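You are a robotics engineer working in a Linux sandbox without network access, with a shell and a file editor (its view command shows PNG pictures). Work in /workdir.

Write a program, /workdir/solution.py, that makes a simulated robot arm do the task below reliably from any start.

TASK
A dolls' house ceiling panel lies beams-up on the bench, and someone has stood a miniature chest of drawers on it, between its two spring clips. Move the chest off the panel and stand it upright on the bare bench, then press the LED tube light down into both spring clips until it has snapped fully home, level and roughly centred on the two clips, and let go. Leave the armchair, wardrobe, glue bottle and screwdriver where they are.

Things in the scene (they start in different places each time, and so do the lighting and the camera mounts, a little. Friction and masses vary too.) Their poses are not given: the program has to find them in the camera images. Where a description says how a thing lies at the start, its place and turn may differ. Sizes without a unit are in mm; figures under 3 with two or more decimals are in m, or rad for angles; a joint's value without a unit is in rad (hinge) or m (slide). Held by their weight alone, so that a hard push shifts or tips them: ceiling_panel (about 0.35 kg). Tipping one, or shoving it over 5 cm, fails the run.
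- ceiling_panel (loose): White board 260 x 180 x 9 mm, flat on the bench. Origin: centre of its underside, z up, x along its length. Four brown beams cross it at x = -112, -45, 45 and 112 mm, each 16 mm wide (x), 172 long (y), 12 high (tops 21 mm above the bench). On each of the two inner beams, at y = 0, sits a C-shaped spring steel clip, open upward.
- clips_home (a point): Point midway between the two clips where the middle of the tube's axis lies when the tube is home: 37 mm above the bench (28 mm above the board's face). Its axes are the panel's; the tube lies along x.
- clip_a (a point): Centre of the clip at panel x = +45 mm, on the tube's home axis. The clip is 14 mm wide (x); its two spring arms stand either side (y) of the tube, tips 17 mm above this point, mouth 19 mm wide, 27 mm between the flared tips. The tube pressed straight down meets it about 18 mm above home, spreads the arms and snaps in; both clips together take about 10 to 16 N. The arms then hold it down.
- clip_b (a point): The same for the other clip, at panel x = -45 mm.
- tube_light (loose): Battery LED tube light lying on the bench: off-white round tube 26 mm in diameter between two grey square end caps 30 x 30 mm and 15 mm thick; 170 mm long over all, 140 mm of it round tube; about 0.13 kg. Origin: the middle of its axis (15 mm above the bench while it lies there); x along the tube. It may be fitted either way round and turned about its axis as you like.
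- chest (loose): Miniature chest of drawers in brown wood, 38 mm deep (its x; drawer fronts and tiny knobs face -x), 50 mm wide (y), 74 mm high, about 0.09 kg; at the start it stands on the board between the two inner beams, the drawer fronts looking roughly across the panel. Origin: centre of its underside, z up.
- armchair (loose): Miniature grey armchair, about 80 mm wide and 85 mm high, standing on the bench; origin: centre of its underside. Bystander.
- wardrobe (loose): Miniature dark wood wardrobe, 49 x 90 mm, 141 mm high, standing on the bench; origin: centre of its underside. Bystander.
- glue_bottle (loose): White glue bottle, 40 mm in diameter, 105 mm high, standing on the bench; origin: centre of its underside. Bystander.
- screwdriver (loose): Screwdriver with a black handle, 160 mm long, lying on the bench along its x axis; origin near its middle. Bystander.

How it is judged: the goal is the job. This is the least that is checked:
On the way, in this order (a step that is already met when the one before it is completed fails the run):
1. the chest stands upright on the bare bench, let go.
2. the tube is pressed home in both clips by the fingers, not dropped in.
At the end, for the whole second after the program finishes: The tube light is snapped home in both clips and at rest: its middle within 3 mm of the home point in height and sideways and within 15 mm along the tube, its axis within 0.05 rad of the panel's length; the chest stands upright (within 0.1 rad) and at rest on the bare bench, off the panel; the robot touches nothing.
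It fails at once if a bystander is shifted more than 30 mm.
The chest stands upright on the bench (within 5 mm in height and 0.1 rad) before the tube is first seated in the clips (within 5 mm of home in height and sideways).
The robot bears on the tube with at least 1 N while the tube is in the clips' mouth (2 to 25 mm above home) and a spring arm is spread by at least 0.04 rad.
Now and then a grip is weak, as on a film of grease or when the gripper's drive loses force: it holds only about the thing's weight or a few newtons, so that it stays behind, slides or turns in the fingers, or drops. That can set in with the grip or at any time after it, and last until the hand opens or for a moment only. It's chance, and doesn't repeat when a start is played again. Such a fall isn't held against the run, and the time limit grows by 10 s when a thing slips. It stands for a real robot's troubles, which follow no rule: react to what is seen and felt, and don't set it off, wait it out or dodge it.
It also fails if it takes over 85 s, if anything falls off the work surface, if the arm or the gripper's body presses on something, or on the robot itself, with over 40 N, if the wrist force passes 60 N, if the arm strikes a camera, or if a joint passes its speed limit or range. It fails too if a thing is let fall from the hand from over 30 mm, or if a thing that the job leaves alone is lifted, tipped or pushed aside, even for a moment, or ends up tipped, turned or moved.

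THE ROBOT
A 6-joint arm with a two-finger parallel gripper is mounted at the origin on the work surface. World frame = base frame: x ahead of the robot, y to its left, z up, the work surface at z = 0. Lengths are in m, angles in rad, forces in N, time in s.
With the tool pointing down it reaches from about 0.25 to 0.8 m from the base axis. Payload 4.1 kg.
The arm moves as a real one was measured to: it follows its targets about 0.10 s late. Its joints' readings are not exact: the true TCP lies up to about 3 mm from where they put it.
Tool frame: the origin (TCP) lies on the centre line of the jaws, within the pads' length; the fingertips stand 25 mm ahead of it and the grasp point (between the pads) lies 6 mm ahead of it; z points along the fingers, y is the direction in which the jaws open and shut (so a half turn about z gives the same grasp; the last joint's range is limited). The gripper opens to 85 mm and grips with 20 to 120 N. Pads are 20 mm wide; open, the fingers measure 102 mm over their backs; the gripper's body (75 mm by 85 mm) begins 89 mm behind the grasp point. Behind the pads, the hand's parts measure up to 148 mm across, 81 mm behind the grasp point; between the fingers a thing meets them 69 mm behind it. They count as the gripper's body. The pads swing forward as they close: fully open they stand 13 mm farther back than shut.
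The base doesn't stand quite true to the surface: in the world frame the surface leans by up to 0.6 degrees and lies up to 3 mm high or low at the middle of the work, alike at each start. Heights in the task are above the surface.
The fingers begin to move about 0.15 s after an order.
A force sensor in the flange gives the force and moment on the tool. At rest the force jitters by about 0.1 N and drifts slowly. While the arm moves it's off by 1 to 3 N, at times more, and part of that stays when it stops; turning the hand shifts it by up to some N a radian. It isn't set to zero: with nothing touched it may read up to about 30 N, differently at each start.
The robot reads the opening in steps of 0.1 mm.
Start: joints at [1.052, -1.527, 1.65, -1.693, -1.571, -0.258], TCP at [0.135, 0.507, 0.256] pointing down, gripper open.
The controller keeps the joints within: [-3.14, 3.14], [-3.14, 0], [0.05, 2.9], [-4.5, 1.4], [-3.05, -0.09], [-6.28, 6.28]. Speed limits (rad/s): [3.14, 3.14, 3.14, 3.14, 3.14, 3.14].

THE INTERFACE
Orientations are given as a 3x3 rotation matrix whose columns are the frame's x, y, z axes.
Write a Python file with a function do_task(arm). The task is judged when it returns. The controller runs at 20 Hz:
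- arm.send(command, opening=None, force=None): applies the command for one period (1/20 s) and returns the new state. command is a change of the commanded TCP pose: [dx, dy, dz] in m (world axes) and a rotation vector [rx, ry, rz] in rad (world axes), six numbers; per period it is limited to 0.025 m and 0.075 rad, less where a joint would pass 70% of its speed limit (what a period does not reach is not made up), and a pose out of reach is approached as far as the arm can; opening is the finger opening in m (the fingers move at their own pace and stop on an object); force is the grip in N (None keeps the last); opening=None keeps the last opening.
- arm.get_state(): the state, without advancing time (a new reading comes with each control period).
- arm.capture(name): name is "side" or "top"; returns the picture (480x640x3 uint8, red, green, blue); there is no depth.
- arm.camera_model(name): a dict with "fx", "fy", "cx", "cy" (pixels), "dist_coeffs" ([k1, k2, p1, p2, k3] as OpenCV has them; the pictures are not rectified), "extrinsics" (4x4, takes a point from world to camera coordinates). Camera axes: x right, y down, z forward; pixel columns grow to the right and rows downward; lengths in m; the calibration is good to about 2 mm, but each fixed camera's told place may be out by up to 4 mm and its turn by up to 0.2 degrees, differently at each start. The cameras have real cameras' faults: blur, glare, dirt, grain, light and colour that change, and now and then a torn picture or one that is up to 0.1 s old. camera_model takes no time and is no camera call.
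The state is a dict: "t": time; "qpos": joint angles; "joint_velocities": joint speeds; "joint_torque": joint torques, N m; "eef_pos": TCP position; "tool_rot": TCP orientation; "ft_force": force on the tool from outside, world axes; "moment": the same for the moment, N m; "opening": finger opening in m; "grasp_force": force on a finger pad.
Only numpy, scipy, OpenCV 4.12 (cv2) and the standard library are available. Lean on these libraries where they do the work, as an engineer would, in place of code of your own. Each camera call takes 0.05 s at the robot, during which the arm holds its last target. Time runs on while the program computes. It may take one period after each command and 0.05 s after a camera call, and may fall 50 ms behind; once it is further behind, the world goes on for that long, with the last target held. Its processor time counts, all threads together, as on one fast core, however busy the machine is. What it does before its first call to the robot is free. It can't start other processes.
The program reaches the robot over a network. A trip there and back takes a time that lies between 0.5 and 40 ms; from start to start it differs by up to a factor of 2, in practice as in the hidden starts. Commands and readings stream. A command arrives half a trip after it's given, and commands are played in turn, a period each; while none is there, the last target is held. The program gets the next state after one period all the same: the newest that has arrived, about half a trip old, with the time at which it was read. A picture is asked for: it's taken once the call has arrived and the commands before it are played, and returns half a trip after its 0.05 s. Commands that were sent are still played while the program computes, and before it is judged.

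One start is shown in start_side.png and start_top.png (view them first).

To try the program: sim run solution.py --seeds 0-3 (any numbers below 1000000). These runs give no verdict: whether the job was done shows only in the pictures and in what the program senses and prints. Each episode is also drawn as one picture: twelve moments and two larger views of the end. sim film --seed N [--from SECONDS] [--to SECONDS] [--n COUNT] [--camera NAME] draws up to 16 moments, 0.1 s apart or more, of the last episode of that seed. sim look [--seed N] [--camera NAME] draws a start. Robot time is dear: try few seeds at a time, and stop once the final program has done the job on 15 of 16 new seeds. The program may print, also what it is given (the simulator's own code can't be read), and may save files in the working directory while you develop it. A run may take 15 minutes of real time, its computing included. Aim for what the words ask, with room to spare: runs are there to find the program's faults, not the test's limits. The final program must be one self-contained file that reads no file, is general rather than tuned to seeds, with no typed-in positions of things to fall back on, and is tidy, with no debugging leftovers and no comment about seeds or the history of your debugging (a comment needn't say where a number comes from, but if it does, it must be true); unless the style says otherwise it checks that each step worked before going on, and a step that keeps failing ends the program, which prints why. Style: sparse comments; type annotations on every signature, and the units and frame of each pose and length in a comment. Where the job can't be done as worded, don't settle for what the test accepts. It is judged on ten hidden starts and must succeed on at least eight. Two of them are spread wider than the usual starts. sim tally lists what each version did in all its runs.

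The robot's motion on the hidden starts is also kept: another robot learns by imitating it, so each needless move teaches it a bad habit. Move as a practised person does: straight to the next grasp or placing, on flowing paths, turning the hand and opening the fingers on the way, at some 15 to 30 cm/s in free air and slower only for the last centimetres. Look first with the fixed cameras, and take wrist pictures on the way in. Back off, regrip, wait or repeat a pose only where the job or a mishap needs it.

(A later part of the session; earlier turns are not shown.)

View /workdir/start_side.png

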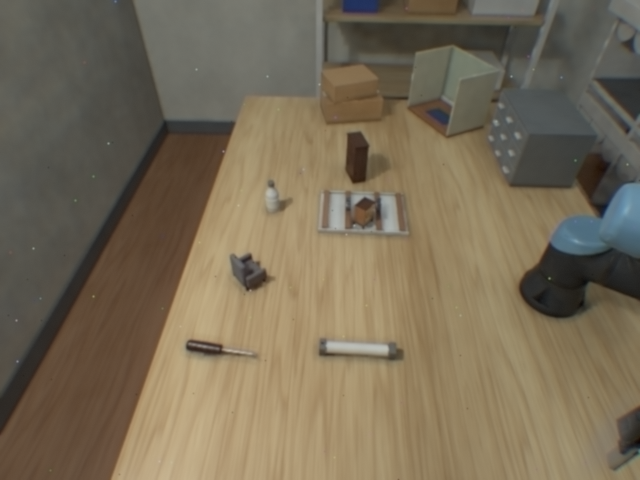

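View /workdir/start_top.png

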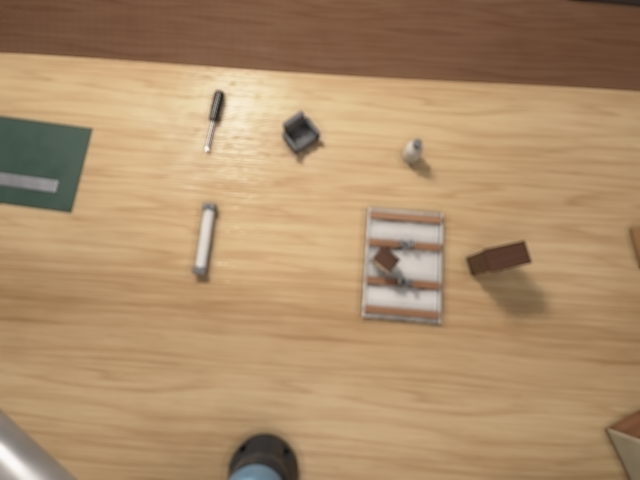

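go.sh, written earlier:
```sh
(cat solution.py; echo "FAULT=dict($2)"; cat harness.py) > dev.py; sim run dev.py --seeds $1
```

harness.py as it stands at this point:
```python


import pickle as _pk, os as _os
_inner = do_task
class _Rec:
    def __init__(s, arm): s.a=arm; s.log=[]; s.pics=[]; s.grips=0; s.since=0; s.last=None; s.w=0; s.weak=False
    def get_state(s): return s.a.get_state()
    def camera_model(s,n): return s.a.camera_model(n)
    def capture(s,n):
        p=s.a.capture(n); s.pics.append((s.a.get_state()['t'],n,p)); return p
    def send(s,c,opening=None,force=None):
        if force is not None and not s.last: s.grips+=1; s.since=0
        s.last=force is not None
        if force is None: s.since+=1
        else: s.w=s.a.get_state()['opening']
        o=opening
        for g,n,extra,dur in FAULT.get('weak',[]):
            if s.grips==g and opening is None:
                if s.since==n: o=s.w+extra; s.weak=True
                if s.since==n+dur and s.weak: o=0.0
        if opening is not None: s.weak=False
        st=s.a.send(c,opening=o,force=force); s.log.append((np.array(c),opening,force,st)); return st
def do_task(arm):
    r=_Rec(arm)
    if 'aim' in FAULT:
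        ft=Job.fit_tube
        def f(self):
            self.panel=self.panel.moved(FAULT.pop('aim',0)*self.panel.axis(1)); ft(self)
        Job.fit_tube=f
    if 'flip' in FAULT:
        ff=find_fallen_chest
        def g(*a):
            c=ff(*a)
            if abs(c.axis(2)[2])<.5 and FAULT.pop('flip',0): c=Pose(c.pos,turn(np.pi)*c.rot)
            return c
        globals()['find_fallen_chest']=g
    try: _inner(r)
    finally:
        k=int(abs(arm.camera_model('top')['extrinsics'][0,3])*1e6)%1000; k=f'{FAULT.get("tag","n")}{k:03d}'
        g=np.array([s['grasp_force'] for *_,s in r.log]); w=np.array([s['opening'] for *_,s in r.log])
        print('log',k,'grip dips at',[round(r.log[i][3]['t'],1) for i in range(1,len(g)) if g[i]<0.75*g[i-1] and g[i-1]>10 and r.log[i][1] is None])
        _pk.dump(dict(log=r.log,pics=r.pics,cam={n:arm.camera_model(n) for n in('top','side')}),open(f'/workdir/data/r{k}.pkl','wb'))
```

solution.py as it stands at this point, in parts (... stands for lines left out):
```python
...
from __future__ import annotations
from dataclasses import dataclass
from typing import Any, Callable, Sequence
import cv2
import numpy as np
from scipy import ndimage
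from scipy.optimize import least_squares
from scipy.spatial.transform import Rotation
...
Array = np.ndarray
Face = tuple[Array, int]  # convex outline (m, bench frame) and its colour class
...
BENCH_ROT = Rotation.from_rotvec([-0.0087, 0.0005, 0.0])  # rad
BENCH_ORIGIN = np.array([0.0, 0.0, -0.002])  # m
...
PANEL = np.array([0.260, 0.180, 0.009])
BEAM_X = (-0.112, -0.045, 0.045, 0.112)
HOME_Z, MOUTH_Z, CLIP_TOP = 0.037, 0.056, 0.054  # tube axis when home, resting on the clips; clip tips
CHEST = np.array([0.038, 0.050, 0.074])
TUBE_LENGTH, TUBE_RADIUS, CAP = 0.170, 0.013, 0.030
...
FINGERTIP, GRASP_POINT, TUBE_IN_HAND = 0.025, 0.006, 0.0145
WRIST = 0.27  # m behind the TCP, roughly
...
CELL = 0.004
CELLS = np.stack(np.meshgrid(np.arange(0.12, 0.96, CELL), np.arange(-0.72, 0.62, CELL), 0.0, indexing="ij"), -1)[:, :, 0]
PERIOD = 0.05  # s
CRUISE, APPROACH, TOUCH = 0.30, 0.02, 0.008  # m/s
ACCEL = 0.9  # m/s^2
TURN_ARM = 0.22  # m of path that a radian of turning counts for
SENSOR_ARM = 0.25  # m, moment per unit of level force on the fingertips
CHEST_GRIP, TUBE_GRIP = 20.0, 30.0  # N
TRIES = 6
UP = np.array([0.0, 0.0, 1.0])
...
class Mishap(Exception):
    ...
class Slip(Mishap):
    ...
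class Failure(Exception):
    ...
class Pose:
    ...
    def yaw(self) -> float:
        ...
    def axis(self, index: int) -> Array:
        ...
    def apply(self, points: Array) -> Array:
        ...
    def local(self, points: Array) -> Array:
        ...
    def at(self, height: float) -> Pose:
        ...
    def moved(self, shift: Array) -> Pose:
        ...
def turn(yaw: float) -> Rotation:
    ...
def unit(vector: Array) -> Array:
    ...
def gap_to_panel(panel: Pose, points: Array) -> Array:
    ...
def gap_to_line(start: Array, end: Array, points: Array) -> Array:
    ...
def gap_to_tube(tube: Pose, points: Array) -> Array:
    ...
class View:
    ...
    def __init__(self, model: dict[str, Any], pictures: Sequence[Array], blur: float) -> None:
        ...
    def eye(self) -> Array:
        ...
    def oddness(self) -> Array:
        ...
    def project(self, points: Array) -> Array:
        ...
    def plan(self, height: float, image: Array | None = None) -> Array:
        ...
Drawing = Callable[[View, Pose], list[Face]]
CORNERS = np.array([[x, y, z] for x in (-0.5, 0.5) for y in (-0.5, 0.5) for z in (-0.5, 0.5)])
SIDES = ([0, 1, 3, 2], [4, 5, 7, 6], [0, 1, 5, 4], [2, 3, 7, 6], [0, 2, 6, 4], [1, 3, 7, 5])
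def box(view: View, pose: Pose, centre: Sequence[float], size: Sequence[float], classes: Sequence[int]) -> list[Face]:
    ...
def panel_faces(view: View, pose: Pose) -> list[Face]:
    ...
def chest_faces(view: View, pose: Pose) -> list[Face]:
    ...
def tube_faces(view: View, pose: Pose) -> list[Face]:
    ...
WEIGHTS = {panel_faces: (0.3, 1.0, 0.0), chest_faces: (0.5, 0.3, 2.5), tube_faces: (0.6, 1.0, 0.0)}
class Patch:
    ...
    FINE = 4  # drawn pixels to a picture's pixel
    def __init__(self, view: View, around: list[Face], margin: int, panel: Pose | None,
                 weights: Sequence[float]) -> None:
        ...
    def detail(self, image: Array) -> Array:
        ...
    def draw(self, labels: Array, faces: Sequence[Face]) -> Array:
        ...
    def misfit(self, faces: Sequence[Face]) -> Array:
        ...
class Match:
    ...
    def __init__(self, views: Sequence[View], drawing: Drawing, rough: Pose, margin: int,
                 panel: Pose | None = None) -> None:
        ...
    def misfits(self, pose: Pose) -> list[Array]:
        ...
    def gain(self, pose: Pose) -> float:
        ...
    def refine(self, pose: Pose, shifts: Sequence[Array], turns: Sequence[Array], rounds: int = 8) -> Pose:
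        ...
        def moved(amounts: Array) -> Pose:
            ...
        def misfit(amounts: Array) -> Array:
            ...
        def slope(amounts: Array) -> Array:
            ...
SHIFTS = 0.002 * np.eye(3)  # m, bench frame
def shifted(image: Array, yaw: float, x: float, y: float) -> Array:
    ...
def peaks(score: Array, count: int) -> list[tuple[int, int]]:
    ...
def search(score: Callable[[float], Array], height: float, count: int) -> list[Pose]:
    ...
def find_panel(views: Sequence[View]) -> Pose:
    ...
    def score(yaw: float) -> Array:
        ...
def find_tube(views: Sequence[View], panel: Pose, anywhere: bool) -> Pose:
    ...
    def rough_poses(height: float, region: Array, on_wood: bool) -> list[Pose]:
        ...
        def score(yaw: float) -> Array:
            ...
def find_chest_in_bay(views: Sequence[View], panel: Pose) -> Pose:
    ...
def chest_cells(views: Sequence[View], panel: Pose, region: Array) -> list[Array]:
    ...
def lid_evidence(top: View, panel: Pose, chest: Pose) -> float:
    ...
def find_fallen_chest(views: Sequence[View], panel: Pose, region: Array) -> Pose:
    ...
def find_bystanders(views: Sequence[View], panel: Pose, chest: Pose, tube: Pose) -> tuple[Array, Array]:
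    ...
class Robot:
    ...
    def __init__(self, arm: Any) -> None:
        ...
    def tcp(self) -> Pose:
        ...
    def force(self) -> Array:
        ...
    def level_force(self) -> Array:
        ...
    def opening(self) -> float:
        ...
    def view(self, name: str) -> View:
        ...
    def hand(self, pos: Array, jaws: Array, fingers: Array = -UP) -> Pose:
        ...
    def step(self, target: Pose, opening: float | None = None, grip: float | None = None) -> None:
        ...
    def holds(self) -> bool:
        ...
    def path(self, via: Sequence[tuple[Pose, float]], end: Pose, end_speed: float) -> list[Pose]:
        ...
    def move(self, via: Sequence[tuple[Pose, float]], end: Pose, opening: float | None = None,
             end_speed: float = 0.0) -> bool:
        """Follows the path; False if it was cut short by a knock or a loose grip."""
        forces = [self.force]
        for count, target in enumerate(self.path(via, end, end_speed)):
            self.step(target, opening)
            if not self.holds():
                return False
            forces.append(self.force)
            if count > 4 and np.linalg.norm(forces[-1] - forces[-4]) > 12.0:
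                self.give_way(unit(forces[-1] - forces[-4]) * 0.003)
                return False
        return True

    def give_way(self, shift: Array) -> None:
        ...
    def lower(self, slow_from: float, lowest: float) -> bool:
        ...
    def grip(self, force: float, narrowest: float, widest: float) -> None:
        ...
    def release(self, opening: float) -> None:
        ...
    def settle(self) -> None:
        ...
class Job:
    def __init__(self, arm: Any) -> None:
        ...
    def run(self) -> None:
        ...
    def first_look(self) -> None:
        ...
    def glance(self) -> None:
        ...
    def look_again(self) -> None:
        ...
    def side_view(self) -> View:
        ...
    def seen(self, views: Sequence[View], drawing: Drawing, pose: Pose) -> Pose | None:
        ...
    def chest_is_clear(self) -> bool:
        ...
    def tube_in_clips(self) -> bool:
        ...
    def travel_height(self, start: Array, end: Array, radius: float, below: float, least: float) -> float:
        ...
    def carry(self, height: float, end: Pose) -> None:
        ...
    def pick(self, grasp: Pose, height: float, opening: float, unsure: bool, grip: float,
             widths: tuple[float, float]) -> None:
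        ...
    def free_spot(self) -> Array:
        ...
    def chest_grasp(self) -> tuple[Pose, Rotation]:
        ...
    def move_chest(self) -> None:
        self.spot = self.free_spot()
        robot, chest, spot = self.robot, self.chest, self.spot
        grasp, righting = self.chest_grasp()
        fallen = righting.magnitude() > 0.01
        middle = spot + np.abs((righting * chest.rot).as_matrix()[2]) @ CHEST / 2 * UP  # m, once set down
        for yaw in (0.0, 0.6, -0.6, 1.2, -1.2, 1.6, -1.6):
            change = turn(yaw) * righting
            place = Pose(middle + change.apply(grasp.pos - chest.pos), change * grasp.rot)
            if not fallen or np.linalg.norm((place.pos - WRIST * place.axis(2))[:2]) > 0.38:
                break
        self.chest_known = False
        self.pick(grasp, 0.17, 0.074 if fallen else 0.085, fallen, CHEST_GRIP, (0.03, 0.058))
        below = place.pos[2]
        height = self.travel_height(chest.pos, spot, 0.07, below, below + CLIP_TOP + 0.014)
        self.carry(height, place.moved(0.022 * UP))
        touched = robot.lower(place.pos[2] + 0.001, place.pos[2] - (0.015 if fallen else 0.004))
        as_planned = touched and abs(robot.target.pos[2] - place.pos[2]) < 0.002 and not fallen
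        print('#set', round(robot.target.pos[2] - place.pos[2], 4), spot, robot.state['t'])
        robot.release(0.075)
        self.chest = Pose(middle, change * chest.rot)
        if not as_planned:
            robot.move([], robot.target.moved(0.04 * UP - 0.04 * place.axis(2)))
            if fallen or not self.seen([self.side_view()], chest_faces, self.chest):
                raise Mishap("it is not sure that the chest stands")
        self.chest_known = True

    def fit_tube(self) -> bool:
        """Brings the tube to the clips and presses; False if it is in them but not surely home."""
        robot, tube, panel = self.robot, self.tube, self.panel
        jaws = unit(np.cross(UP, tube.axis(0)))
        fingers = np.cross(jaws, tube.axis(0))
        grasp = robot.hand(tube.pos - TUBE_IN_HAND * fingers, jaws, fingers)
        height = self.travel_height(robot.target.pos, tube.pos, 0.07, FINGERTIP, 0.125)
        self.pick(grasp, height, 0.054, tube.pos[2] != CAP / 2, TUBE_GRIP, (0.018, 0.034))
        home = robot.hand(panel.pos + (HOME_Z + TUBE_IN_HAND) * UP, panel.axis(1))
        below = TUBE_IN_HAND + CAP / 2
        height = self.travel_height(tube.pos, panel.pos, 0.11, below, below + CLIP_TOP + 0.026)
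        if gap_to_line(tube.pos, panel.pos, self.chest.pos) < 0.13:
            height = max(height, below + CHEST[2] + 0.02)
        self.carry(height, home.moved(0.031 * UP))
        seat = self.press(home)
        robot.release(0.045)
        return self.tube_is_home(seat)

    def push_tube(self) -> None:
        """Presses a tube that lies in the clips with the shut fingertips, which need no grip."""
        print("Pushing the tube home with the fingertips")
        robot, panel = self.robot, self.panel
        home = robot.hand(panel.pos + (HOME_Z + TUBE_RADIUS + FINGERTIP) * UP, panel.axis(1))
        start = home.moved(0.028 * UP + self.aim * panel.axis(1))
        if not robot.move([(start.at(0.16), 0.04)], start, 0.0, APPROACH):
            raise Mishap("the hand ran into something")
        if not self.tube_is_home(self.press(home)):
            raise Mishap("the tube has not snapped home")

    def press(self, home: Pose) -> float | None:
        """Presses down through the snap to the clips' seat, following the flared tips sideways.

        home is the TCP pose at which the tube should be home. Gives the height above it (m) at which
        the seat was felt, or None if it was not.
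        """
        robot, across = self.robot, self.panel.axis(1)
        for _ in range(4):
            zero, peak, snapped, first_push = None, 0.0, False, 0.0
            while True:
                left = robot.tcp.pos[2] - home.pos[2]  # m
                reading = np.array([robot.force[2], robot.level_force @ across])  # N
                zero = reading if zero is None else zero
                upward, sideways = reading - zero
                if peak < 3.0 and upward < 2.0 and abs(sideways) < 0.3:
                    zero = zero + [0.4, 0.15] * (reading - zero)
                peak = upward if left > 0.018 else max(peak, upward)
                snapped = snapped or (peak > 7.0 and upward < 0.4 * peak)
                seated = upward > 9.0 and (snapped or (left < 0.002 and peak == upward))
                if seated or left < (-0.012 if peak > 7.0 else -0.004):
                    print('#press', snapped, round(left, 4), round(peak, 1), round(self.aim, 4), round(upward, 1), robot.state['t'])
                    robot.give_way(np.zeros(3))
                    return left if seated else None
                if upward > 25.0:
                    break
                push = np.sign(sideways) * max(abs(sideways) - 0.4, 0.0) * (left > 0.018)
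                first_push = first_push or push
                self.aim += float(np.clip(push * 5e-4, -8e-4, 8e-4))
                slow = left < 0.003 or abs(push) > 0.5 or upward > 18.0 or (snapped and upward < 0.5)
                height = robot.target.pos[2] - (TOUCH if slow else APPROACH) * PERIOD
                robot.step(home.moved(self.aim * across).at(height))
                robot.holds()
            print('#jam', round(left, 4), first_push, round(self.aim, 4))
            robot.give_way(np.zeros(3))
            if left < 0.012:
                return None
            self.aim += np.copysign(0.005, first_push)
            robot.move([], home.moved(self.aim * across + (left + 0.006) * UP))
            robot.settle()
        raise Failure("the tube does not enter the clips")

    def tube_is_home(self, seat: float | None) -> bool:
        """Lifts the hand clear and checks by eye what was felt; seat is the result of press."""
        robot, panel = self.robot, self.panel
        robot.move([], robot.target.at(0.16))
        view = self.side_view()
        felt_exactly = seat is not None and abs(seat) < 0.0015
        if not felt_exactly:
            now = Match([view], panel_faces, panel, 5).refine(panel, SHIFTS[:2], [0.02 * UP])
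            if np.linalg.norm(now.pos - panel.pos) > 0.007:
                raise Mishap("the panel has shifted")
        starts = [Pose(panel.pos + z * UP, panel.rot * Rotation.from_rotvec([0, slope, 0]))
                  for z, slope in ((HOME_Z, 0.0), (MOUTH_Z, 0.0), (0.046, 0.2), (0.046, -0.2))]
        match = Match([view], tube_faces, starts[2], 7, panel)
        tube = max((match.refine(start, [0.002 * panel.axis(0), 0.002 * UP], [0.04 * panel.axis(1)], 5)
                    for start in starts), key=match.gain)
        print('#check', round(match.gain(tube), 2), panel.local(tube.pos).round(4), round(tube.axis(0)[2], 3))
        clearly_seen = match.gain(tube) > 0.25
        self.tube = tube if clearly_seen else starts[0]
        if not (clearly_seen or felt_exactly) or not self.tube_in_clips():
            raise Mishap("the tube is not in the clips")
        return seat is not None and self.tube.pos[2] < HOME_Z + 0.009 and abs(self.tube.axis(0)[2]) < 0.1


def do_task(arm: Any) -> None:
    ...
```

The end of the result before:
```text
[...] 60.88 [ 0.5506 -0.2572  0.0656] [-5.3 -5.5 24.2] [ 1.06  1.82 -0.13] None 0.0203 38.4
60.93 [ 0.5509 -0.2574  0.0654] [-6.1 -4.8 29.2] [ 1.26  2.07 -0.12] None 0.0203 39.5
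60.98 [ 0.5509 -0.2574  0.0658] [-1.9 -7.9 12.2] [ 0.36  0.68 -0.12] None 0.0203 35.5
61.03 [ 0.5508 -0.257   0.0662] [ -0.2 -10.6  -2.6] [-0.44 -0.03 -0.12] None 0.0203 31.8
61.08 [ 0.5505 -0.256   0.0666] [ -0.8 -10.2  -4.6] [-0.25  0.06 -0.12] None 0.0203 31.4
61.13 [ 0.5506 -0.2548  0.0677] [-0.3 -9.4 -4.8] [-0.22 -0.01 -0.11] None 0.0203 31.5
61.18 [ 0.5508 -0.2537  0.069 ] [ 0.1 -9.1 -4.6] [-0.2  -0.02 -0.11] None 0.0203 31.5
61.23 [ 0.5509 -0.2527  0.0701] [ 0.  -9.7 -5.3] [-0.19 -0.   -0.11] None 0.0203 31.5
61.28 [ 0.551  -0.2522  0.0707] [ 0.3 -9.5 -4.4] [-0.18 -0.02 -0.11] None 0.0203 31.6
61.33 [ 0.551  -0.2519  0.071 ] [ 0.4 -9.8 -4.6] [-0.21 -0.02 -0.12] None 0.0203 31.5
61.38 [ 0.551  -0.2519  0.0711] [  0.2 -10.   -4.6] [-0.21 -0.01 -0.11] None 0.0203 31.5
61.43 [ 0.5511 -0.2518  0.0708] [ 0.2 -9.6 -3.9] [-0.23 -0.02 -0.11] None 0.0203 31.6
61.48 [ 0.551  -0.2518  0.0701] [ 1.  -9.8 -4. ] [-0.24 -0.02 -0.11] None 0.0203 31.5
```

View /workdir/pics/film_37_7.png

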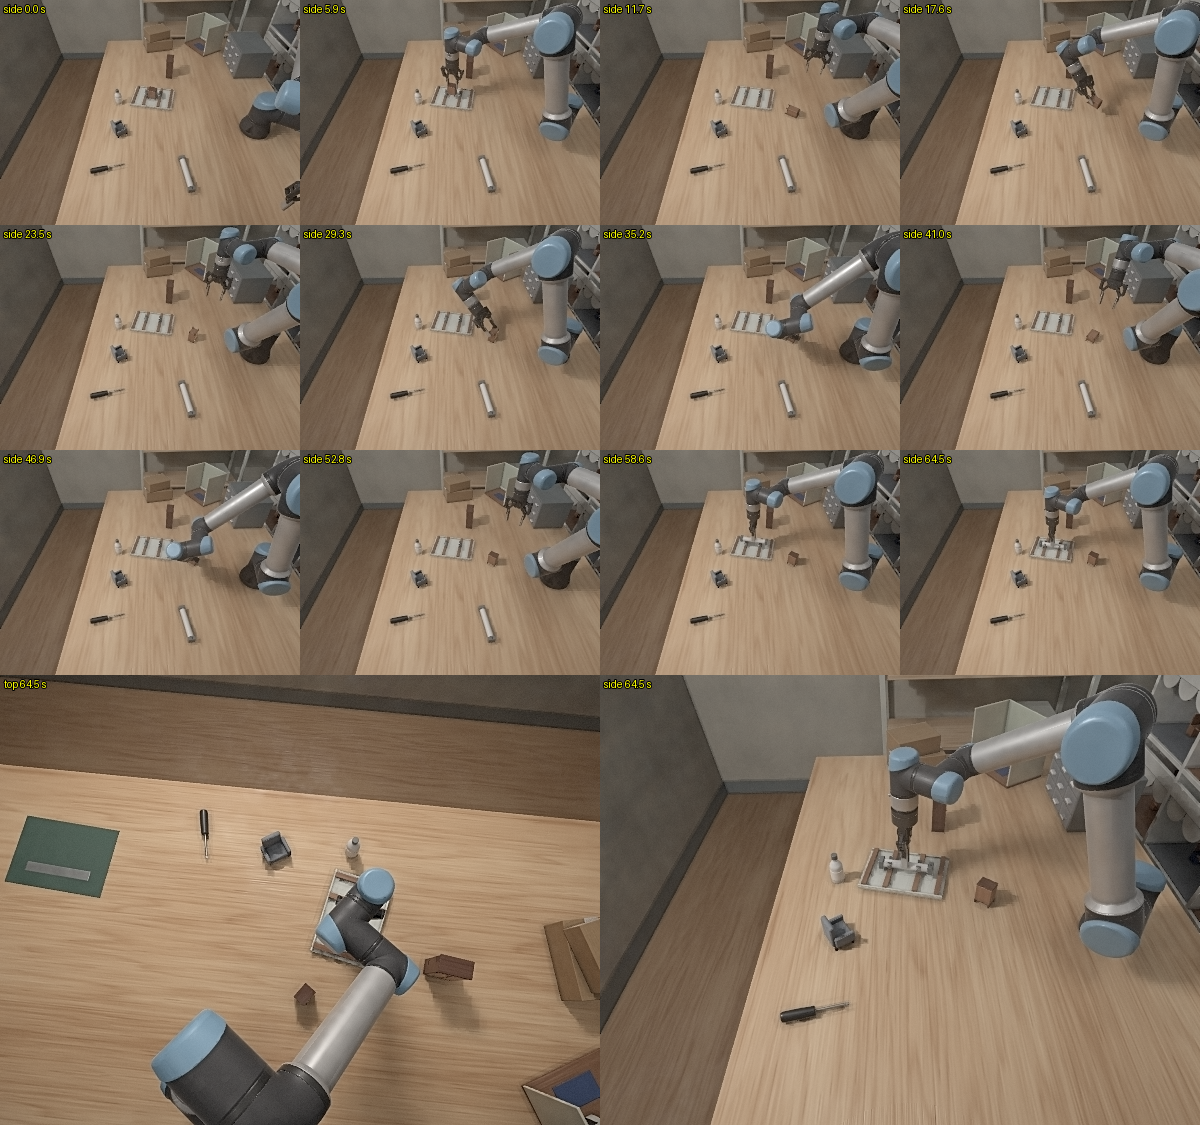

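```bash
cd /workdir; python3 - <<'E'
import re
s=open('solution.py').read()
def rep(a,b,n=1):
    global s
    assert s.count(a)==n,(a,s.count(a))
    s=s.replace(a,b)
def between(a,b,new):
    global s
    i=s.index(a); j=s.index(b,i); s=s[:i]+new+s[j:]
s=re.sub(r"(?m)^ *print\('#.*\n","",s)
between("    def press(","    def tube_is_home",'''    def press(self, home: Pose) -> float | None:
        """Presses down through the snap to the clips' seat, following the flared tips sideways.

        home is the TCP pose at which the tube should be home. Gives the height above it (m) at which
        the seat was felt, or None if it was not.
        """
        robot, across = self.robot, self.panel.axis(1)
        for _ in range(4):
            zero = np.array([robot.force[2], robot.level_force @ across])  # N, upward and sideways
            peak, first_push, snapped = 0.0, 0.0, False
            stroke = 0.0  # m gone down under load: long for the snap, short for a clip's tip
            while True:
                left = robot.tcp.pos[2] - home.pos[2]  # m
                upward, sideways = np.array([robot.force[2], robot.level_force @ across]) - zero
                if peak < 3.0 and upward < 2.0 and abs(sideways) < 0.3:
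                    zero += [0.4 * upward, 0.15 * sideways]
                if upward < 0.4 * peak and not snapped:
                    snapped = stroke > 0.005
                    peak, stroke = (peak, stroke) if snapped else (0.0, 0.0)
                peak = max(peak, upward)
                seated = upward > 9.0 and (snapped or (left < 0.002 and upward == peak))
                if seated or upward > 25.0 or left < (-0.012 if peak > 7.0 else -0.004):
                    break
                push = np.sign(sideways) * max(abs(sideways) - 0.4, 0.0) * (left > 0.018 and stroke < 0.004)
                first_push = first_push or push
                self.aim += float(np.clip(push * 5e-4, -8e-4, 8e-4))
                slow = left < 0.003 or abs(push) > 0.5 or upward > 18.0 or (snapped and upward < 0.5)
                descent = (TOUCH if slow else APPROACH) * PERIOD  # m
                stroke += descent * (upward > 4.5)
                robot.step(home.moved(self.aim * across).at(robot.target.pos[2] - descent))
                robot.holds()
            robot.give_way(np.zeros(3))
            if seated or left < 0.02:
                return left if seated else None
            print("The tube met a clip's tip")
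            self.aim += np.copysign(0.005, first_push)
            robot.move([], home.moved(self.aim * across + (left + 0.006) * UP))
            robot.settle()
        raise Failure("the tube does not enter the clips")

''')
rep('''        if not self.tube_is_home(self.press(home)):
''','''        seat = self.press(home)
        if not (self.tube_is_home(seat) or (seat is not None and abs(seat) < SEAT_TOLERANCE)):
''')
rep("abs(seat) < 0.0015","abs(seat) < SEAT_TOLERANCE")
rep("TRIES = 6","SEAT_TOLERANCE = 0.0015  # m\nTRIES = 6")
rep('''        forces = [self.force]
        for count, target in enumerate(self.path(via, end, end_speed)):
            self.step(target, opening)
''','''        forces, targets = [self.force], self.path(via, end, end_speed)
        away = np.argmax([np.linalg.norm((t.pos - self.target.pos)[:2]) > 0.03 for t in targets])
        for count, target in enumerate(targets):
            self.step(target, opening if count >= away else None)
''')
rep('''"""Follows the path; False if it was cut short by a knock or a loose grip."""''','''"""Follows the path, setting opening (m) once under way; False if a knock or loose grip cut it short."""''')
rep("robot.release(0.075)","robot.release(min(robot.held + 0.018, 0.085))")
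open('solution.py','w').write(s)
h=open('harness.py').read()
h=h.replace("    try: _inner(r)","""    pr=Job.press; th=Job.tube_is_home; lo=Robot.lower
    def p2(self,h):
        v=pr(self,h); print('seat',v and round(v,4),'aim',round(self.aim,4)); return v
    def t2(self,seat):
        v=th(self,seat); print('home',v,self.panel.local(self.tube.pos).round(4),round(self.tube.axis(0)[2],3)); return v
    def l2(self,a,b):
        v=lo(self,a,b); print('touch',v,round(self.target.pos[2],4)); return v
    Job.press=p2; Job.tube_is_home=t2; Robot.lower=l2
    try: _inner(r)""")
open('harness.py','w').write(h)
E
sed -n '/^def chest_cells/,$p' solution.py; awk 'length>120{print FILENAME": "FNR}' solution.py
```

```bash
cd /workdir; ./go.sh 100-105 "tag='v'"
```

```text
def chest_cells(views: Sequence[View], panel: Pose, region: Array) -> list[Array]:
    """Places in region (m, bench frame) where both cameras see something solid and brown."""
    gap, odd = gap_to_panel(panel, CELLS), [view.oddness() for view in views]
    on_bench = on_board = np.zeros(gap.shape)
    for height in (0.012, 0.025, 0.04):
        reds = [cv2.GaussianBlur(v.plan(height)[..., 2], (0, 0), 1.0) for v in views]
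        on_bench = on_bench + np.minimum(*(np.clip((red - np.median(red)) / 0.07, 0, 1)
                                           + 0.5 * np.clip(v.plan(height + 0.01, o) / 0.15, 0, 1)
                                           for v, red, o in zip(views, reds, odd)))
        on_board = on_board + np.minimum(*(np.clip((red - np.percentile(red[gap == 0], 30)) / 0.12, 0, 1) for red in reds))
    cues = (on_bench * (gap > 0), ndimage.grey_opening(on_board * (gap == 0), 6))
    return [CELLS[cell] for cue in cues for cell in peaks(cv2.GaussianBlur(cue, (0, 0), 3.5) * region, 2)]


def lid_evidence(top: View, panel: Pose, chest: Pose) -> float:
    """Positive if the chest's upper face is as dark against the bench as its lid, negative if not."""
    gap = gap_to_line(chest.pos, chest.pos, CELLS)
    face = top.plan(chest.pos[2] + 0.034)[..., 0][gap < 0.012]
    bench = top.plan(0.0)[..., 0][(gap < 0.13) & (gap_to_panel(panel, CELLS) > 0.01)]
    if not (face.size and bench.size):
        return 0.0
    return float(np.clip(3.5 * (np.median(bench) - np.median(face) - 0.24), -0.3, 0.25))


def find_fallen_chest(views: Sequence[View], panel: Pose, region: Array) -> Pose:
    """Looks in the grid cells of region for the chest standing, leaning or lying."""
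    stances = ((CHEST[2] / 2, Rotation.identity(), 6), (CHEST[0] / 2, Rotation.from_rotvec([0, np.pi / 2, 0]), 12),
               (CHEST[1] / 2, Rotation.from_rotvec([np.pi / 2, 0, 0]), 12))
    places = []
    for cell in chest_cells(views, panel, region):
        floor = cell + 0.012 * (gap_to_panel(panel, cell) == 0) * UP
        match = Match(views, chest_faces, Pose(floor + 0.03 * UP, turn(0.0)), 12, panel)
        promise = max(match.gain(Pose(floor + height * UP, turn(yaw) * rot))
                      for height, rot, _ in stances for yaw in (0.0, 1.05, 2.1))
        places.append((promise, floor, match))
    found = []
    for _, floor, match in sorted(places, key=lambda place: -place[0])[:2]:
        by_panel = gap_to_panel(panel, floor) < 0.035
        poses = []
        for height, rot, count in stances:
            starts = sorted((Pose(floor + height * UP, turn(k * np.pi / 6) * rot) for k in range(count)), key=match.gain)
            poses += [match.refine(start, SHIFTS[:2], [0.15 * UP], 4) for start in starts[-count // 3:]]
        turns = 0.12 * np.eye(3)[0 if by_panel else 2:]
        for start in sorted(poses, key=match.gain)[-3:]:
            pose = match.refine(start, SHIFTS, turns, 6)
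            flip = turn(np.pi) if abs(pose.axis(2)[2]) < 0.7 else Rotation.from_rotvec(np.pi * pose.axis(1))
            for way_round in (pose, Pose(pose.pos, flip * pose.rot)):
                way_round = match.refine(way_round, SHIFTS, turns[-1:], 3)
                rise = way_round.pos[2] - start.pos[2]  # m
                adrift = max(-rise - 0.010, 0.0 if by_panel else rise - 0.004, 0.0)  # m
                lid_up = way_round.axis(2)[2] > 0.7
                found.append((match.gain(way_round) - 40 * adrift + lid_up * lid_evidence(views[0], panel, way_round), way_round))
        if max(gain for gain, _ in found) > 0.6:
            break
    gain, chest = max(found, key=lambda f: f[0], default=(0.0, panel))
    if gain < 0.3:
        raise Mishap("the chest was not seen")
    if gap_to_panel(panel, chest.apply(CORNERS * CHEST)).min() > 0.002 or abs(chest.axis(2)[2]) > 0.985:
        index = int(np.abs(chest.rot.as_matrix()[2]).argmax())
        raised = chest.axis(index) * np.sign(chest.axis(index)[2])
        floor = PANEL[2] * (gap_to_panel(panel, chest.pos) == 0)
        return Pose(chest.at(floor + CHEST[index] / 2).pos, Rotation.align_vectors([UP], [raised])[0] * chest.rot)
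    return chest


def find_bystanders(views: Sequence[View], panel: Pose, chest: Pose, tube: Pose) -> tuple[Array, Array]:
    """Distance in m from each grid cell to anything unknown on the bench, and to anything tall."""
    odd = [view.oddness() for view in views]
    unknown = ((gap_to_panel(panel, CELLS) > 0.012) & (gap_to_tube(tube, CELLS) > 0.03)
               & (gap_to_line(chest.pos, chest.pos, CELLS) > 0.085))
    low, tall = (unknown & (np.minimum(*(v.plan(height, o) for v, o in zip(views, odd))) > 0.12)
                 for height in (0.012, 0.065))
    low, tall = (ndimage.binary_opening(cells, np.ones((2, 2))) for cells in (low, tall))
    tall &= ndimage.binary_dilation(low, iterations=6)
    return CELL * ndimage.distance_transform_edt(~(low | tall)), CELL * ndimage.distance_transform_edt(~tall)


# ---------------------------------------------------------------- the arm

class Robot:
    """The arm, with its poses and forces in the bench frame."""

    def __init__(self, arm: Any) -> None:
        self.arm = arm
        self.state = arm.get_state()
        self.target = self.tcp
        self.stride = np.zeros(3)  # m, the target's last shift
        self.held = 0.0  # m, width of the thing in the fingers

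    @property
    def tcp(self) -> Pose:
        return Pose(BENCH_ROT.inv().apply(self.state["eef_pos"] - BENCH_ORIGIN),
                    BENCH_ROT.inv() * Rotation.from_matrix(self.state["tool_rot"]))

    @property
    def force(self) -> Array:
        return BENCH_ROT.inv().apply(self.state["ft_force"])  # N

    @property
    def level_force(self) -> Array:
        """The level force on the fingertips in N as the moment tells it, with less noise than the force."""
        return np.cross(UP, BENCH_ROT.inv().apply(self.state["moment"])) / SENSOR_ARM

    @property
    def opening(self) -> float:
        return float(self.state["opening"])  # m

    def view(self, name: str) -> View:
        pictures = [self.arm.capture(name) for _ in range(3)]
        return View(self.arm.camera_model(name), pictures, 1.5 if name == "top" else 1.1)

    def hand(self, pos: Array, jaws: Array, fingers: Array = -UP) -> Pose:
        """The TCP at pos (m) with those jaw and finger directions, turned the shorter way."""
        rots = [Rotation.from_matrix(np.column_stack([np.cross(y, fingers), y, fingers])) for y in (jaws, -jaws)]
        return Pose(pos, min(rots, key=lambda rot: (rot * self.target.rot.inv()).magnitude()))

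    def step(self, target: Pose, opening: float | None = None, grip: float | None = None) -> None:
        change = [target.pos - self.target.pos, (target.rot * self.target.rot.inv()).as_rotvec()]
        self.state = self.arm.send(BENCH_ROT.apply(change).ravel(), opening=opening, force=grip)
        self.target, self.stride = target, change[0]

    def holds(self) -> bool:
        """False if the pads lost touch for a moment, which halts the arm; raises Slip if the thing is gone."""
        if not self.held or (self.state["grasp_force"] > 0.02 and self.opening > self.held - 0.014):
            return True
        for _ in range(10):
            rise = np.clip(self.tcp.pos[2] - self.target.pos[2], 0.0, 0.02)  # m
            self.step(self.target.moved(self.stride * [0.5, 0.5, 0.0] + rise * UP))
            if self.opening < self.held - 0.014:
                self.held = 0.0
                raise Slip("it slipped out of the fingers")
            if self.state["grasp_force"] > 0.02:
                break
        return False

    def path(self, via: Sequence[tuple[Pose, float]], end: Pose, end_speed: float) -> list[Pose]:
        """One TCP target a period; each corner in via is rounded off over its length in m."""
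        start = self.target
        knots = np.array([[*p.pos, *(p.rot * start.rot.inv()).as_rotvec() * TURN_ARM]
                          for p in (start, *(p for p, _ in via), end)])
        line, u = [knots[:1]], np.linspace(0, 1, 24)[:, None]
        for i, (_, rounding) in enumerate(via, 1):
            a, b = (knots[i] + leg * min(rounding / (np.linalg.norm(leg) + 1e-9), 1.0 if outer else 0.5)
                    for leg, outer in ((knots[i - 1] - knots[i], i == 1), (knots[i + 1] - knots[i], i == len(via))))
            line.append((1 - u) ** 2 * a + 2 * u * (1 - u) * knots[i] + u ** 2 * b)
        line = np.vstack([*line, knots[-1:]])
        along = np.r_[0, np.cumsum(np.linalg.norm(np.diff(line, axis=0), axis=1) + 1e-9)]
        s, ds = np.linspace(0, along[-1], max(int(along[-1] / 0.002), 4), retstep=True)
        points = np.array([np.interp(s, along, column) for column in line.T])
        bend = np.linalg.norm(np.gradient(np.gradient(points, ds, axis=1), ds, axis=1), axis=0)
        squared = np.minimum(np.minimum(CRUISE ** 2, 1.3 * ACCEL / (bend + 1e-6)), end_speed ** 2 + ACCEL * (s[-1] - s))
        squared[0] = 0.0
        speed = np.sqrt(np.min(squared + 2 * ACCEL * np.abs(s - s[:, None]), axis=1))
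        times = np.r_[0, np.cumsum(2 * ds / (speed[1:] + speed[:-1]))]
        ticks = np.linspace(0, times[-1], int(np.ceil(times[-1] / PERIOD)) + 1)[1:]
        samples = np.array([np.interp(ticks, times, row) for row in points]).T
        return [Pose(p[:3], Rotation.from_rotvec(p[3:] / TURN_ARM) * start.rot) for p in samples]

    def move(self, via: Sequence[tuple[Pose, float]], end: Pose, opening: float | None = None,
             end_speed: float = 0.0) -> bool:
        """Follows the path, setting opening (m) once under way; False if a knock or loose grip cut it short."""
        forces, targets = [self.force], self.path(via, end, end_speed)
        away = np.argmax([np.linalg.norm((t.pos - self.target.pos)[:2]) > 0.03 for t in targets])
        for count, target in enumerate(targets):
            self.step(target, opening if count >= away else None)
            if not self.holds():
                return False
            forces.append(self.force)
            if count > 4 and np.linalg.norm(forces[-1] - forces[-4]) > 12.0:
                self.give_way(unit(forces[-1] - forces[-4]) * 0.003)
                return False
        return True

    def give_way(self, shift: Array) -> None:
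        """Takes the target back to where the TCP is, plus shift (m, bench frame)."""
        goal = self.tcp.pos + shift
        while (left := np.linalg.norm(goal - self.target.pos)) > 1e-5:
            self.step(self.target.moved((goal - self.target.pos) * min(1.0, 0.024 / left)))

    def lower(self, slow_from: float, lowest: float) -> bool:
        """Lowers the TCP until it touches (True) or is at lowest; heights in m, bench frame."""
        forces = [self.force[2]]
        while self.target.pos[2] > lowest:
            speed, threshold = (APPROACH, 4.0) if self.target.pos[2] > slow_from else (TOUCH, 2.5)
            self.step(self.target.moved(-speed * PERIOD * UP))
            self.holds()
            if self.force[2] - np.median(forces[-20:]) > threshold:
                self.give_way(0.0003 * UP)
                return True
            forces.append(self.force[2])
        return False

    def grip(self, force: float, narrowest: float, widest: float) -> None:
        """Shuts the fingers on a thing whose width in m must lie between the two given."""
        widths = [self.opening]
        while len(widths) < 6 or (abs(widths[-1] - widths[-2]) > 0.0004 and len(widths) < 30):
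            self.step(self.target, 0.0, force)
            widths.append(self.opening)
        if not narrowest < self.opening < widest:
            raise Mishap(f"the fingers shut to {self.opening * 1000:.0f} mm")
        self.held = self.opening

    def release(self, opening: float) -> None:
        """Opens the fingers towards opening (m) and returns once they are clear."""
        clear, self.held = min(self.opening + 0.004, opening - 0.001), 0.0
        for _ in range(20):
            self.step(self.target, opening)
            if self.opening > clear:
                return
        raise Failure("the fingers do not open")

    def settle(self) -> None:
        for _ in range(3):
            self.step(self.target)


# ---------------------------------------------------------------- the job

class Job:
    def __init__(self, arm: Any) -> None:
        self.robot = Robot(arm)
        self.views: list[View] = []
        self.panel: Pose  # the centre of its underside
        self.chest: Pose  # its middle
        self.chest_known = True  # False while it may have tumbled
        self.tube: Pose  # the middle of its axis
        self.room: Array  # m from each grid cell to the nearest bystander
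        self.headroom: Array  # the same for tall bystanders
        self.spot: Array  # m, where the chest is to stand
        self.aim = 0.0  # m along the panel's y, from where the clips were seen to where they were felt

    def run(self) -> None:
        look = self.first_look
        for _ in range(TRIES):
            try:
                look()
                if not self.chest_is_clear():
                    self.move_chest()
                if self.tube_in_clips() or not self.fit_tube():
                    self.push_tube()
                return
            except Mishap as mishap:
                print(f"Mishap: {mishap}")
                look = self.glance if isinstance(mishap, Slip) else self.look_again if self.views else self.first_look
        raise Failure(f"the job was not done in {TRIES} tries")

    def first_look(self) -> None:
        views = [self.robot.view("top"), self.robot.view("side")]
        self.panel = find_panel(views)
        self.tube = find_tube(views, self.panel, anywhere=False)
        self.chest = find_chest_in_bay(views, self.panel)
        self.room, self.headroom = find_bystanders(views, self.panel, self.chest, self.tube)
        self.spot, self.views = self.chest.pos, views

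    def glance(self) -> None:
        """After a slip: if the thing merely stayed behind, it can be gripped again at once."""
        lost_tube = self.chest_is_clear()
        self.robot.move([], self.robot.target.at(max(self.robot.target.pos[2], 0.12 if lost_tube else 0.16)), 0.07)
        if lost_tube and (tube := self.seen([self.side_view()], tube_faces, self.tube)):
            self.tube = tube
        elif not lost_tube and (chest := self.seen([self.side_view()], chest_faces, self.chest)):
            self.chest = chest
        else:
            self.look_again()

    def look_again(self) -> None:
        """Draws the arm back towards its base, out of both cameras' way, and finds everything anew."""
        robot = self.robot
        aside = robot.hand(np.array([0.21, np.copysign(0.24, robot.target.pos[1]), 0.22]),
                           unit(robot.target.axis(1) * [1, 1, 0]))
        if np.linalg.norm(aside.pos - robot.target.pos) > 0.02:
            if robot.opening > 0.005 and robot.state["grasp_force"] > 1.0:
                robot.release(0.085)
            if not robot.move([(robot.target.at(max(robot.target.pos[2], 0.19)), 0.05)], aside):
                raise Mishap("the hand ran into something")
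            robot.settle()
            robot.target = robot.tcp
        views = [robot.view("top"), robot.view("side")]
        self.panel, self.views, self.aim = find_panel(views), views, 0.0
        self.tube = find_tube(views, self.panel, anywhere=True)
        region = (gap_to_line(self.chest.pos, self.spot, CELLS) < 0.2) & (self.room > 0.02)
        if not (self.chest_known and self.seen(views, chest_faces, self.chest)):
            self.chest, self.chest_known = find_fallen_chest(views, self.panel, region), True

    def side_view(self) -> View:
        view = self.robot.view("side")
        view.trans = self.views[1].trans
        return view

    def seen(self, views: Sequence[View], drawing: Drawing, pose: Pose) -> Pose | None:
        """The thing's present pose if it is still at about pose, else None."""
        match = Match(views, drawing, pose, 5, self.panel)
        now = match.refine(pose, SHIFTS[:2], [0.05 * UP], 5)
        near = np.linalg.norm(now.pos - pose.pos) < 0.01 and (now.rot * pose.rot.inv()).magnitude() < 0.25
        return now if near and match.gain(now) > 0.55 else None

    def chest_is_clear(self) -> bool:
        return (self.chest.axis(2)[2] > 0.99 and gap_to_panel(self.panel, self.chest.pos) > 0.04
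                and gap_to_tube(self.tube, self.chest.pos) > 0.07)

    def tube_in_clips(self) -> bool:
        """Whether the tube is home or rests in the clips' mouths."""
        x, y, z = self.panel.local(self.tube.pos)  # m, panel frame
        skew = self.tube.axis(0) @ self.panel.axis(1)  # rad
        return abs(x) < 0.014 and abs(y) < 0.009 and abs(skew) < 0.1 and z > HOME_Z - 0.012

    def travel_height(self, start: Array, end: Array, radius: float, below: float, least: float) -> float:
        """TCP height in m for a load of that radius hanging that far below the TCP (both in m)."""
        tall = self.headroom[gap_to_line(start, end, CELLS) < 2 * CELL].min(initial=1.0) < radius
        return max(least, below + 0.155) if tall else least

    def carry(self, height: float, end: Pose) -> None:
        """Lifts the load to height (m), takes it across and brings it down to the TCP pose end."""
        robot = self.robot
        for _ in range(4):
            via = [(robot.target.at(height), 0.025), (end.at(height), 0.035)]
            if robot.move(via, end, end_speed=APPROACH):
                return
            if np.linalg.norm((robot.target.pos - end.pos)[:2]) < 0.006:
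                return
            height += 0.02
        raise Failure("the way is blocked")

    def pick(self, grasp: Pose, height: float, opening: float, unsure: bool, grip: float,
             widths: tuple[float, float]) -> None:
        """Grips at the TCP pose grasp, coming from height (m); if unsure, the fingers feel their way down."""
        robot = self.robot
        feel = 0.0  # m
        if unsure:
            by_clip = np.linalg.norm(np.abs(self.panel.local(grasp.pos)[:2]) - [BEAM_X[2], 0]) < 0.065
            feel = max(0.012, by_clip * (CLIP_TOP + FINGERTIP - grasp.pos[2]))
        via = [(robot.target.at(height), 0.02)] if robot.target.pos[2] < height - 0.02 else []
        if not robot.move([*via, (grasp.at(height), 0.05)], grasp.moved(feel * UP), opening, TOUCH * unsure):
            raise Mishap("the hand ran into something")
        if unsure and robot.lower(np.inf, grasp.pos[2]):
            robot.give_way(0.004 * UP)
        robot.grip(grip, *widths)

    def free_spot(self) -> Array:
        """The bare place (m, bench frame) that makes the shortest way for the chest and on to the tube."""
        reach = np.linalg.norm(CELLS, axis=-1)
        way = sum(np.linalg.norm((CELLS - thing.pos)[..., :2], axis=-1) for thing in (self.chest, self.tube))
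        way = way + np.linalg.norm((CELLS - self.chest.pos)[..., :2], axis=-1)
        wants = ((self.room, 0.11), (gap_to_panel(self.panel, CELLS), 0.075), (gap_to_tube(self.tube, CELLS), 0.12),
                 (gap_to_line(self.tube.pos, self.panel.pos, CELLS), 0.14), (reach, 0.34), (-reach, -0.70),
                 (CELLS[..., 0], 0.30))
        cost = way + 30 * sum(np.maximum(wanted - has, 0.0) for has, wanted in wants)
        cell = np.unravel_index(cost.argmin(), cost.shape)
        if self.room[cell] < 0.06:
            raise Failure("there is no bare place for the chest")
        return CELLS[cell]

    def chest_grasp(self) -> tuple[Pose, Rotation]:
        """The TCP pose to grip the chest at, and the turn that stands it up (lays it down if upside down)."""
        chest = self.chest
        jaws = chest.axis(1 if abs(chest.axis(1)[2]) < abs(chest.axis(0)[2]) + 0.15 else 0)
        upper = chest.axis(2)  # the direction that is to point up
        if upper[2] < -0.7:
            upper = np.cross(jaws, upper)
            upper *= np.copysign(1.0, upper @ chest.pos)
        righting = Rotation.align_vectors([UP], [upper])[0]
        point = chest.pos + (0.010 * upper + 0.011 * UP if upper[2] < 0.7 else 0.027 * upper)
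        for share in (0.5, 0.35, 0.2):
            fingers = Rotation.from_rotvec(-share * righting.as_rotvec()).apply(-UP)
            if np.linalg.norm((point - WRIST * fingers)[:2]) > 0.3:  # keeps the wrist clear of the base
                break
        fingers = unit(fingers - (fingers @ jaws) * jaws)
        return self.robot.hand(point - GRASP_POINT * fingers, jaws, fingers), righting

    def move_chest(self) -> None:
        self.spot = self.free_spot()
        robot, chest, spot = self.robot, self.chest, self.spot
        grasp, righting = self.chest_grasp()
        fallen = righting.magnitude() > 0.01
        middle = spot + np.abs((righting * chest.rot).as_matrix()[2]) @ CHEST / 2 * UP  # m, once set down
        for yaw in (0.0, 0.6, -0.6, 1.2, -1.2, 1.6, -1.6):
            change = turn(yaw) * righting
            place = Pose(middle + change.apply(grasp.pos - chest.pos), change * grasp.rot)
            if not fallen or np.linalg.norm((place.pos - WRIST * place.axis(2))[:2]) > 0.38:
                break
        self.chest_known = False
        self.pick(grasp, 0.17, 0.074 if fallen else 0.085, fallen, CHEST_GRIP, (0.03, 0.058))
        below = place.pos[2]
        height = self.travel_height(chest.pos, spot, 0.07, below, below + CLIP_TOP + 0.014)
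        self.carry(height, place.moved(0.022 * UP))
        touched = robot.lower(place.pos[2] + 0.001, place.pos[2] - (0.015 if fallen else 0.004))
        as_planned = touched and abs(robot.target.pos[2] - place.pos[2]) < 0.002 and not fallen
        robot.release(min(robot.held + 0.018, 0.085))
        self.chest = Pose(middle, change * chest.rot)
        if not as_planned:
            robot.move([], robot.target.moved(0.04 * UP - 0.04 * place.axis(2)))
            if fallen or not self.seen([self.side_view()], chest_faces, self.chest):
                raise Mishap("it is not sure that the chest stands")
        self.chest_known = True

    def fit_tube(self) -> bool:
        """Brings the tube to the clips and presses; False if it is in them but not surely home."""
        robot, tube, panel = self.robot, self.tube, self.panel
        jaws = unit(np.cross(UP, tube.axis(0)))
        fingers = np.cross(jaws, tube.axis(0))
        grasp = robot.hand(tube.pos - TUBE_IN_HAND * fingers, jaws, fingers)
        height = self.travel_height(robot.target.pos, tube.pos, 0.07, FINGERTIP, 0.125)
        self.pick(grasp, height, 0.054, tube.pos[2] != CAP / 2, TUBE_GRIP, (0.018, 0.034))
        home = robot.hand(panel.pos + (HOME_Z + TUBE_IN_HAND) * UP, panel.axis(1))
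        below = TUBE_IN_HAND + CAP / 2
        height = self.travel_height(tube.pos, panel.pos, 0.11, below, below + CLIP_TOP + 0.026)
        if gap_to_line(tube.pos, panel.pos, self.chest.pos) < 0.13:
            height = max(height, below + CHEST[2] + 0.02)
        self.carry(height, home.moved(0.031 * UP))
        seat = self.press(home)
        robot.release(0.045)
        return self.tube_is_home(seat)

    def push_tube(self) -> None:
        """Presses a tube that lies in the clips with the shut fingertips, which need no grip."""
        print("Pushing the tube home with the fingertips")
        robot, panel = self.robot, self.panel
        home = robot.hand(panel.pos + (HOME_Z + TUBE_RADIUS + FINGERTIP) * UP, panel.axis(1))
        start = home.moved(0.028 * UP + self.aim * panel.axis(1))
        if not robot.move([(start.at(0.16), 0.04)], start, 0.0, APPROACH):
            raise Mishap("the hand ran into something")
        seat = self.press(home)
        if not (self.tube_is_home(seat) or (seat is not None and abs(seat) < SEAT_TOLERANCE)):
            raise Mishap("the tube has not snapped home")

    def press(self, home: Pose) -> float | None:
        """Presses down through the snap to the clips' seat, following the flared tips sideways.

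        home is the TCP pose at which the tube should be home. Gives the height above it (m) at which
        the seat was felt, or None if it was not.
        """
        robot, across = self.robot, self.panel.axis(1)
        for _ in range(4):
            zero = np.array([robot.force[2], robot.level_force @ across])  # N, upward and sideways
            peak, first_push, snapped = 0.0, 0.0, False
            stroke = 0.0  # m gone down under load: long for the snap, short for a clip's tip
            while True:
                left = robot.tcp.pos[2] - home.pos[2]  # m
                upward, sideways = np.array([robot.force[2], robot.level_force @ across]) - zero
                if peak < 3.0 and upward < 2.0 and abs(sideways) < 0.3:
                    zero += [0.4 * upward, 0.15 * sideways]
                if upward < 0.4 * peak and not snapped:
                    snapped = stroke > 0.005
                    peak, stroke = (peak, stroke) if snapped else (0.0, 0.0)
                peak = max(peak, upward)
                seated = upward > 9.0 and (snapped or (left < 0.002 and upward == peak))
                if seated or upward > 25.0 or left < (-0.012 if peak > 7.0 else -0.004):
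                    break
                push = np.sign(sideways) * max(abs(sideways) - 0.4, 0.0) * (left > 0.018 and stroke < 0.004)
                first_push = first_push or push
                self.aim += float(np.clip(push * 5e-4, -8e-4, 8e-4))
                slow = left < 0.003 or abs(push) > 0.5 or upward > 18.0 or (snapped and upward < 0.5)
                descent = (TOUCH if slow else APPROACH) * PERIOD  # m
                stroke += descent * (upward > 4.5)
                robot.step(home.moved(self.aim * across).at(robot.target.pos[2] - descent))
                robot.holds()
            robot.give_way(np.zeros(3))
            if seated or left < 0.02:
                return left if seated else None
            print("The tube met a clip's tip")
            self.aim += np.copysign(0.005, first_push)
            robot.move([], home.moved(self.aim * across + (left + 0.006) * UP))
            robot.settle()
        raise Failure("the tube does not enter the clips")

    def tube_is_home(self, seat: float | None) -> bool:
        """Lifts the hand clear and checks by eye what was felt; seat is the result of press."""
        robot, panel = self.robot, self.panel
        robot.move([], robot.target.at(0.16))
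        view = self.side_view()
        felt_exactly = seat is not None and abs(seat) < SEAT_TOLERANCE
        if not felt_exactly:
            now = Match([view], panel_faces, panel, 5).refine(panel, SHIFTS[:2], [0.02 * UP])
            if np.linalg.norm(now.pos - panel.pos) > 0.007:
                raise Mishap("the panel has shifted")
        starts = [Pose(panel.pos + z * UP, panel.rot * Rotation.from_rotvec([0, slope, 0]))
                  for z, slope in ((HOME_Z, 0.0), (MOUTH_Z, 0.0), (0.046, 0.2), (0.046, -0.2))]
        match = Match([view], tube_faces, starts[2], 7, panel)
        tube = max((match.refine(start, [0.002 * panel.axis(0), 0.002 * UP], [0.04 * panel.axis(1)], 5)
                    for start in starts), key=match.gain)
        clearly_seen = match.gain(tube) > 0.25
        self.tube = tube if clearly_seen else starts[0]
        if not (clearly_seen or felt_exactly) or not self.tube_in_clips():
            raise Mishap("the tube is not in the clips")
        return seat is not None and self.tube.pos[2] < HOME_Z + 0.009 and abs(self.tube.axis(0)[2]) < 0.1


def do_task(arm: Any) -> None:
    try:
        Job(arm).run()
    except Failure as failure:
        print(f"Stopped: {failure}")
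solution.py: 39
solution.py: 403
solution.py: 434
solution.py: 445
```

```text
seed 100: ran (18.12 s, 1.7 s of it while the program computed)
  peaks (forces smoothed over 0.04 s; joint_speed as a share of its limit): {'wrist_N': 19.49, 'joint_speed': 0.3}
  printed:
    touch True 0.0703
    seat 0.0002 aim 0.0017
    home True [-0.0032 -0.      0.0344] 0.023
    log v549 grip dips at []
seed 101: ran (18.57 s, 1.12 s of it while the program computed)
  peaks (forces smoothed over 0.04 s; joint_speed as a share of its limit): {'wrist_N': 17.72, 'joint_speed': 0.35}
  printed:
    touch True 0.0703
    seat 0.0001 aim 0.0009
    home True [-0.0038  0.      0.0363] -0.002
    log v489 grip dips at []
seed 102: ran (17.62 s, 1.29 s of it while the program computed)
  peaks (forces smoothed over 0.04 s; joint_speed as a share of its limit): {'wrist_N': 12.04, 'joint_speed': 0.43}
  printed:
    touch True 0.0705
    seat 0.0 aim -0.0008
    home True [ 0.0025 -0.      0.0382] 0.014
    log v019 grip dips at []
seed 103: ran (18.86 s, 1.08 s of it while the program computed)
  peaks (forces smoothed over 0.04 s; joint_speed as a share of its limit): {'wrist_N': 12.74, 'joint_speed': 0.36}
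  printed:
    touch True 0.0705
    seat 0.0002 aim -0.001
    home True [ 0.0015 -0.      0.0358] -0.007
    log v622 grip dips at []
seed 104: ran (18.25 s, 1.21 s of it while the program computed)
  peaks (forces smoothed over 0.04 s; joint_speed as a share of its limit): {'wrist_N': 14.3, 'joint_speed': 0.23}
  printed:
    touch True 0.0705
    seat -0.0001 aim -0.0008
    home True [-0.0003  0.      0.043 ] -0.009
    log v370 grip dips at []
seed 105: ran (18.44 s, 1.39 s of it while the program computed)
  peaks (forces smoothed over 0.04 s; joint_speed as a share of its limit): {'wrist_N': 11.74, 'joint_speed': 0.42}
  printed:
    touch True 0.0705
    seat 0.0001 aim -0.0007
    home True [ 0.0011 -0.      0.0311] -0.011
    log v198 grip dips at []
seed 100 drawn, picture: /workdir/pics/film_45_100.png
seed 101 drawn, picture: /workdir/pics/film_45_101.png
seed 102 drawn, picture: /workdir/pics/film_45_102.png
seed 103 drawn, picture: /workdir/pics/film_45_103.png
seed 104 drawn, picture: /workdir/pics/film_45_104.png
seed 105 drawn, picture: /workdir/pics/film_45_105.png
6 run
```

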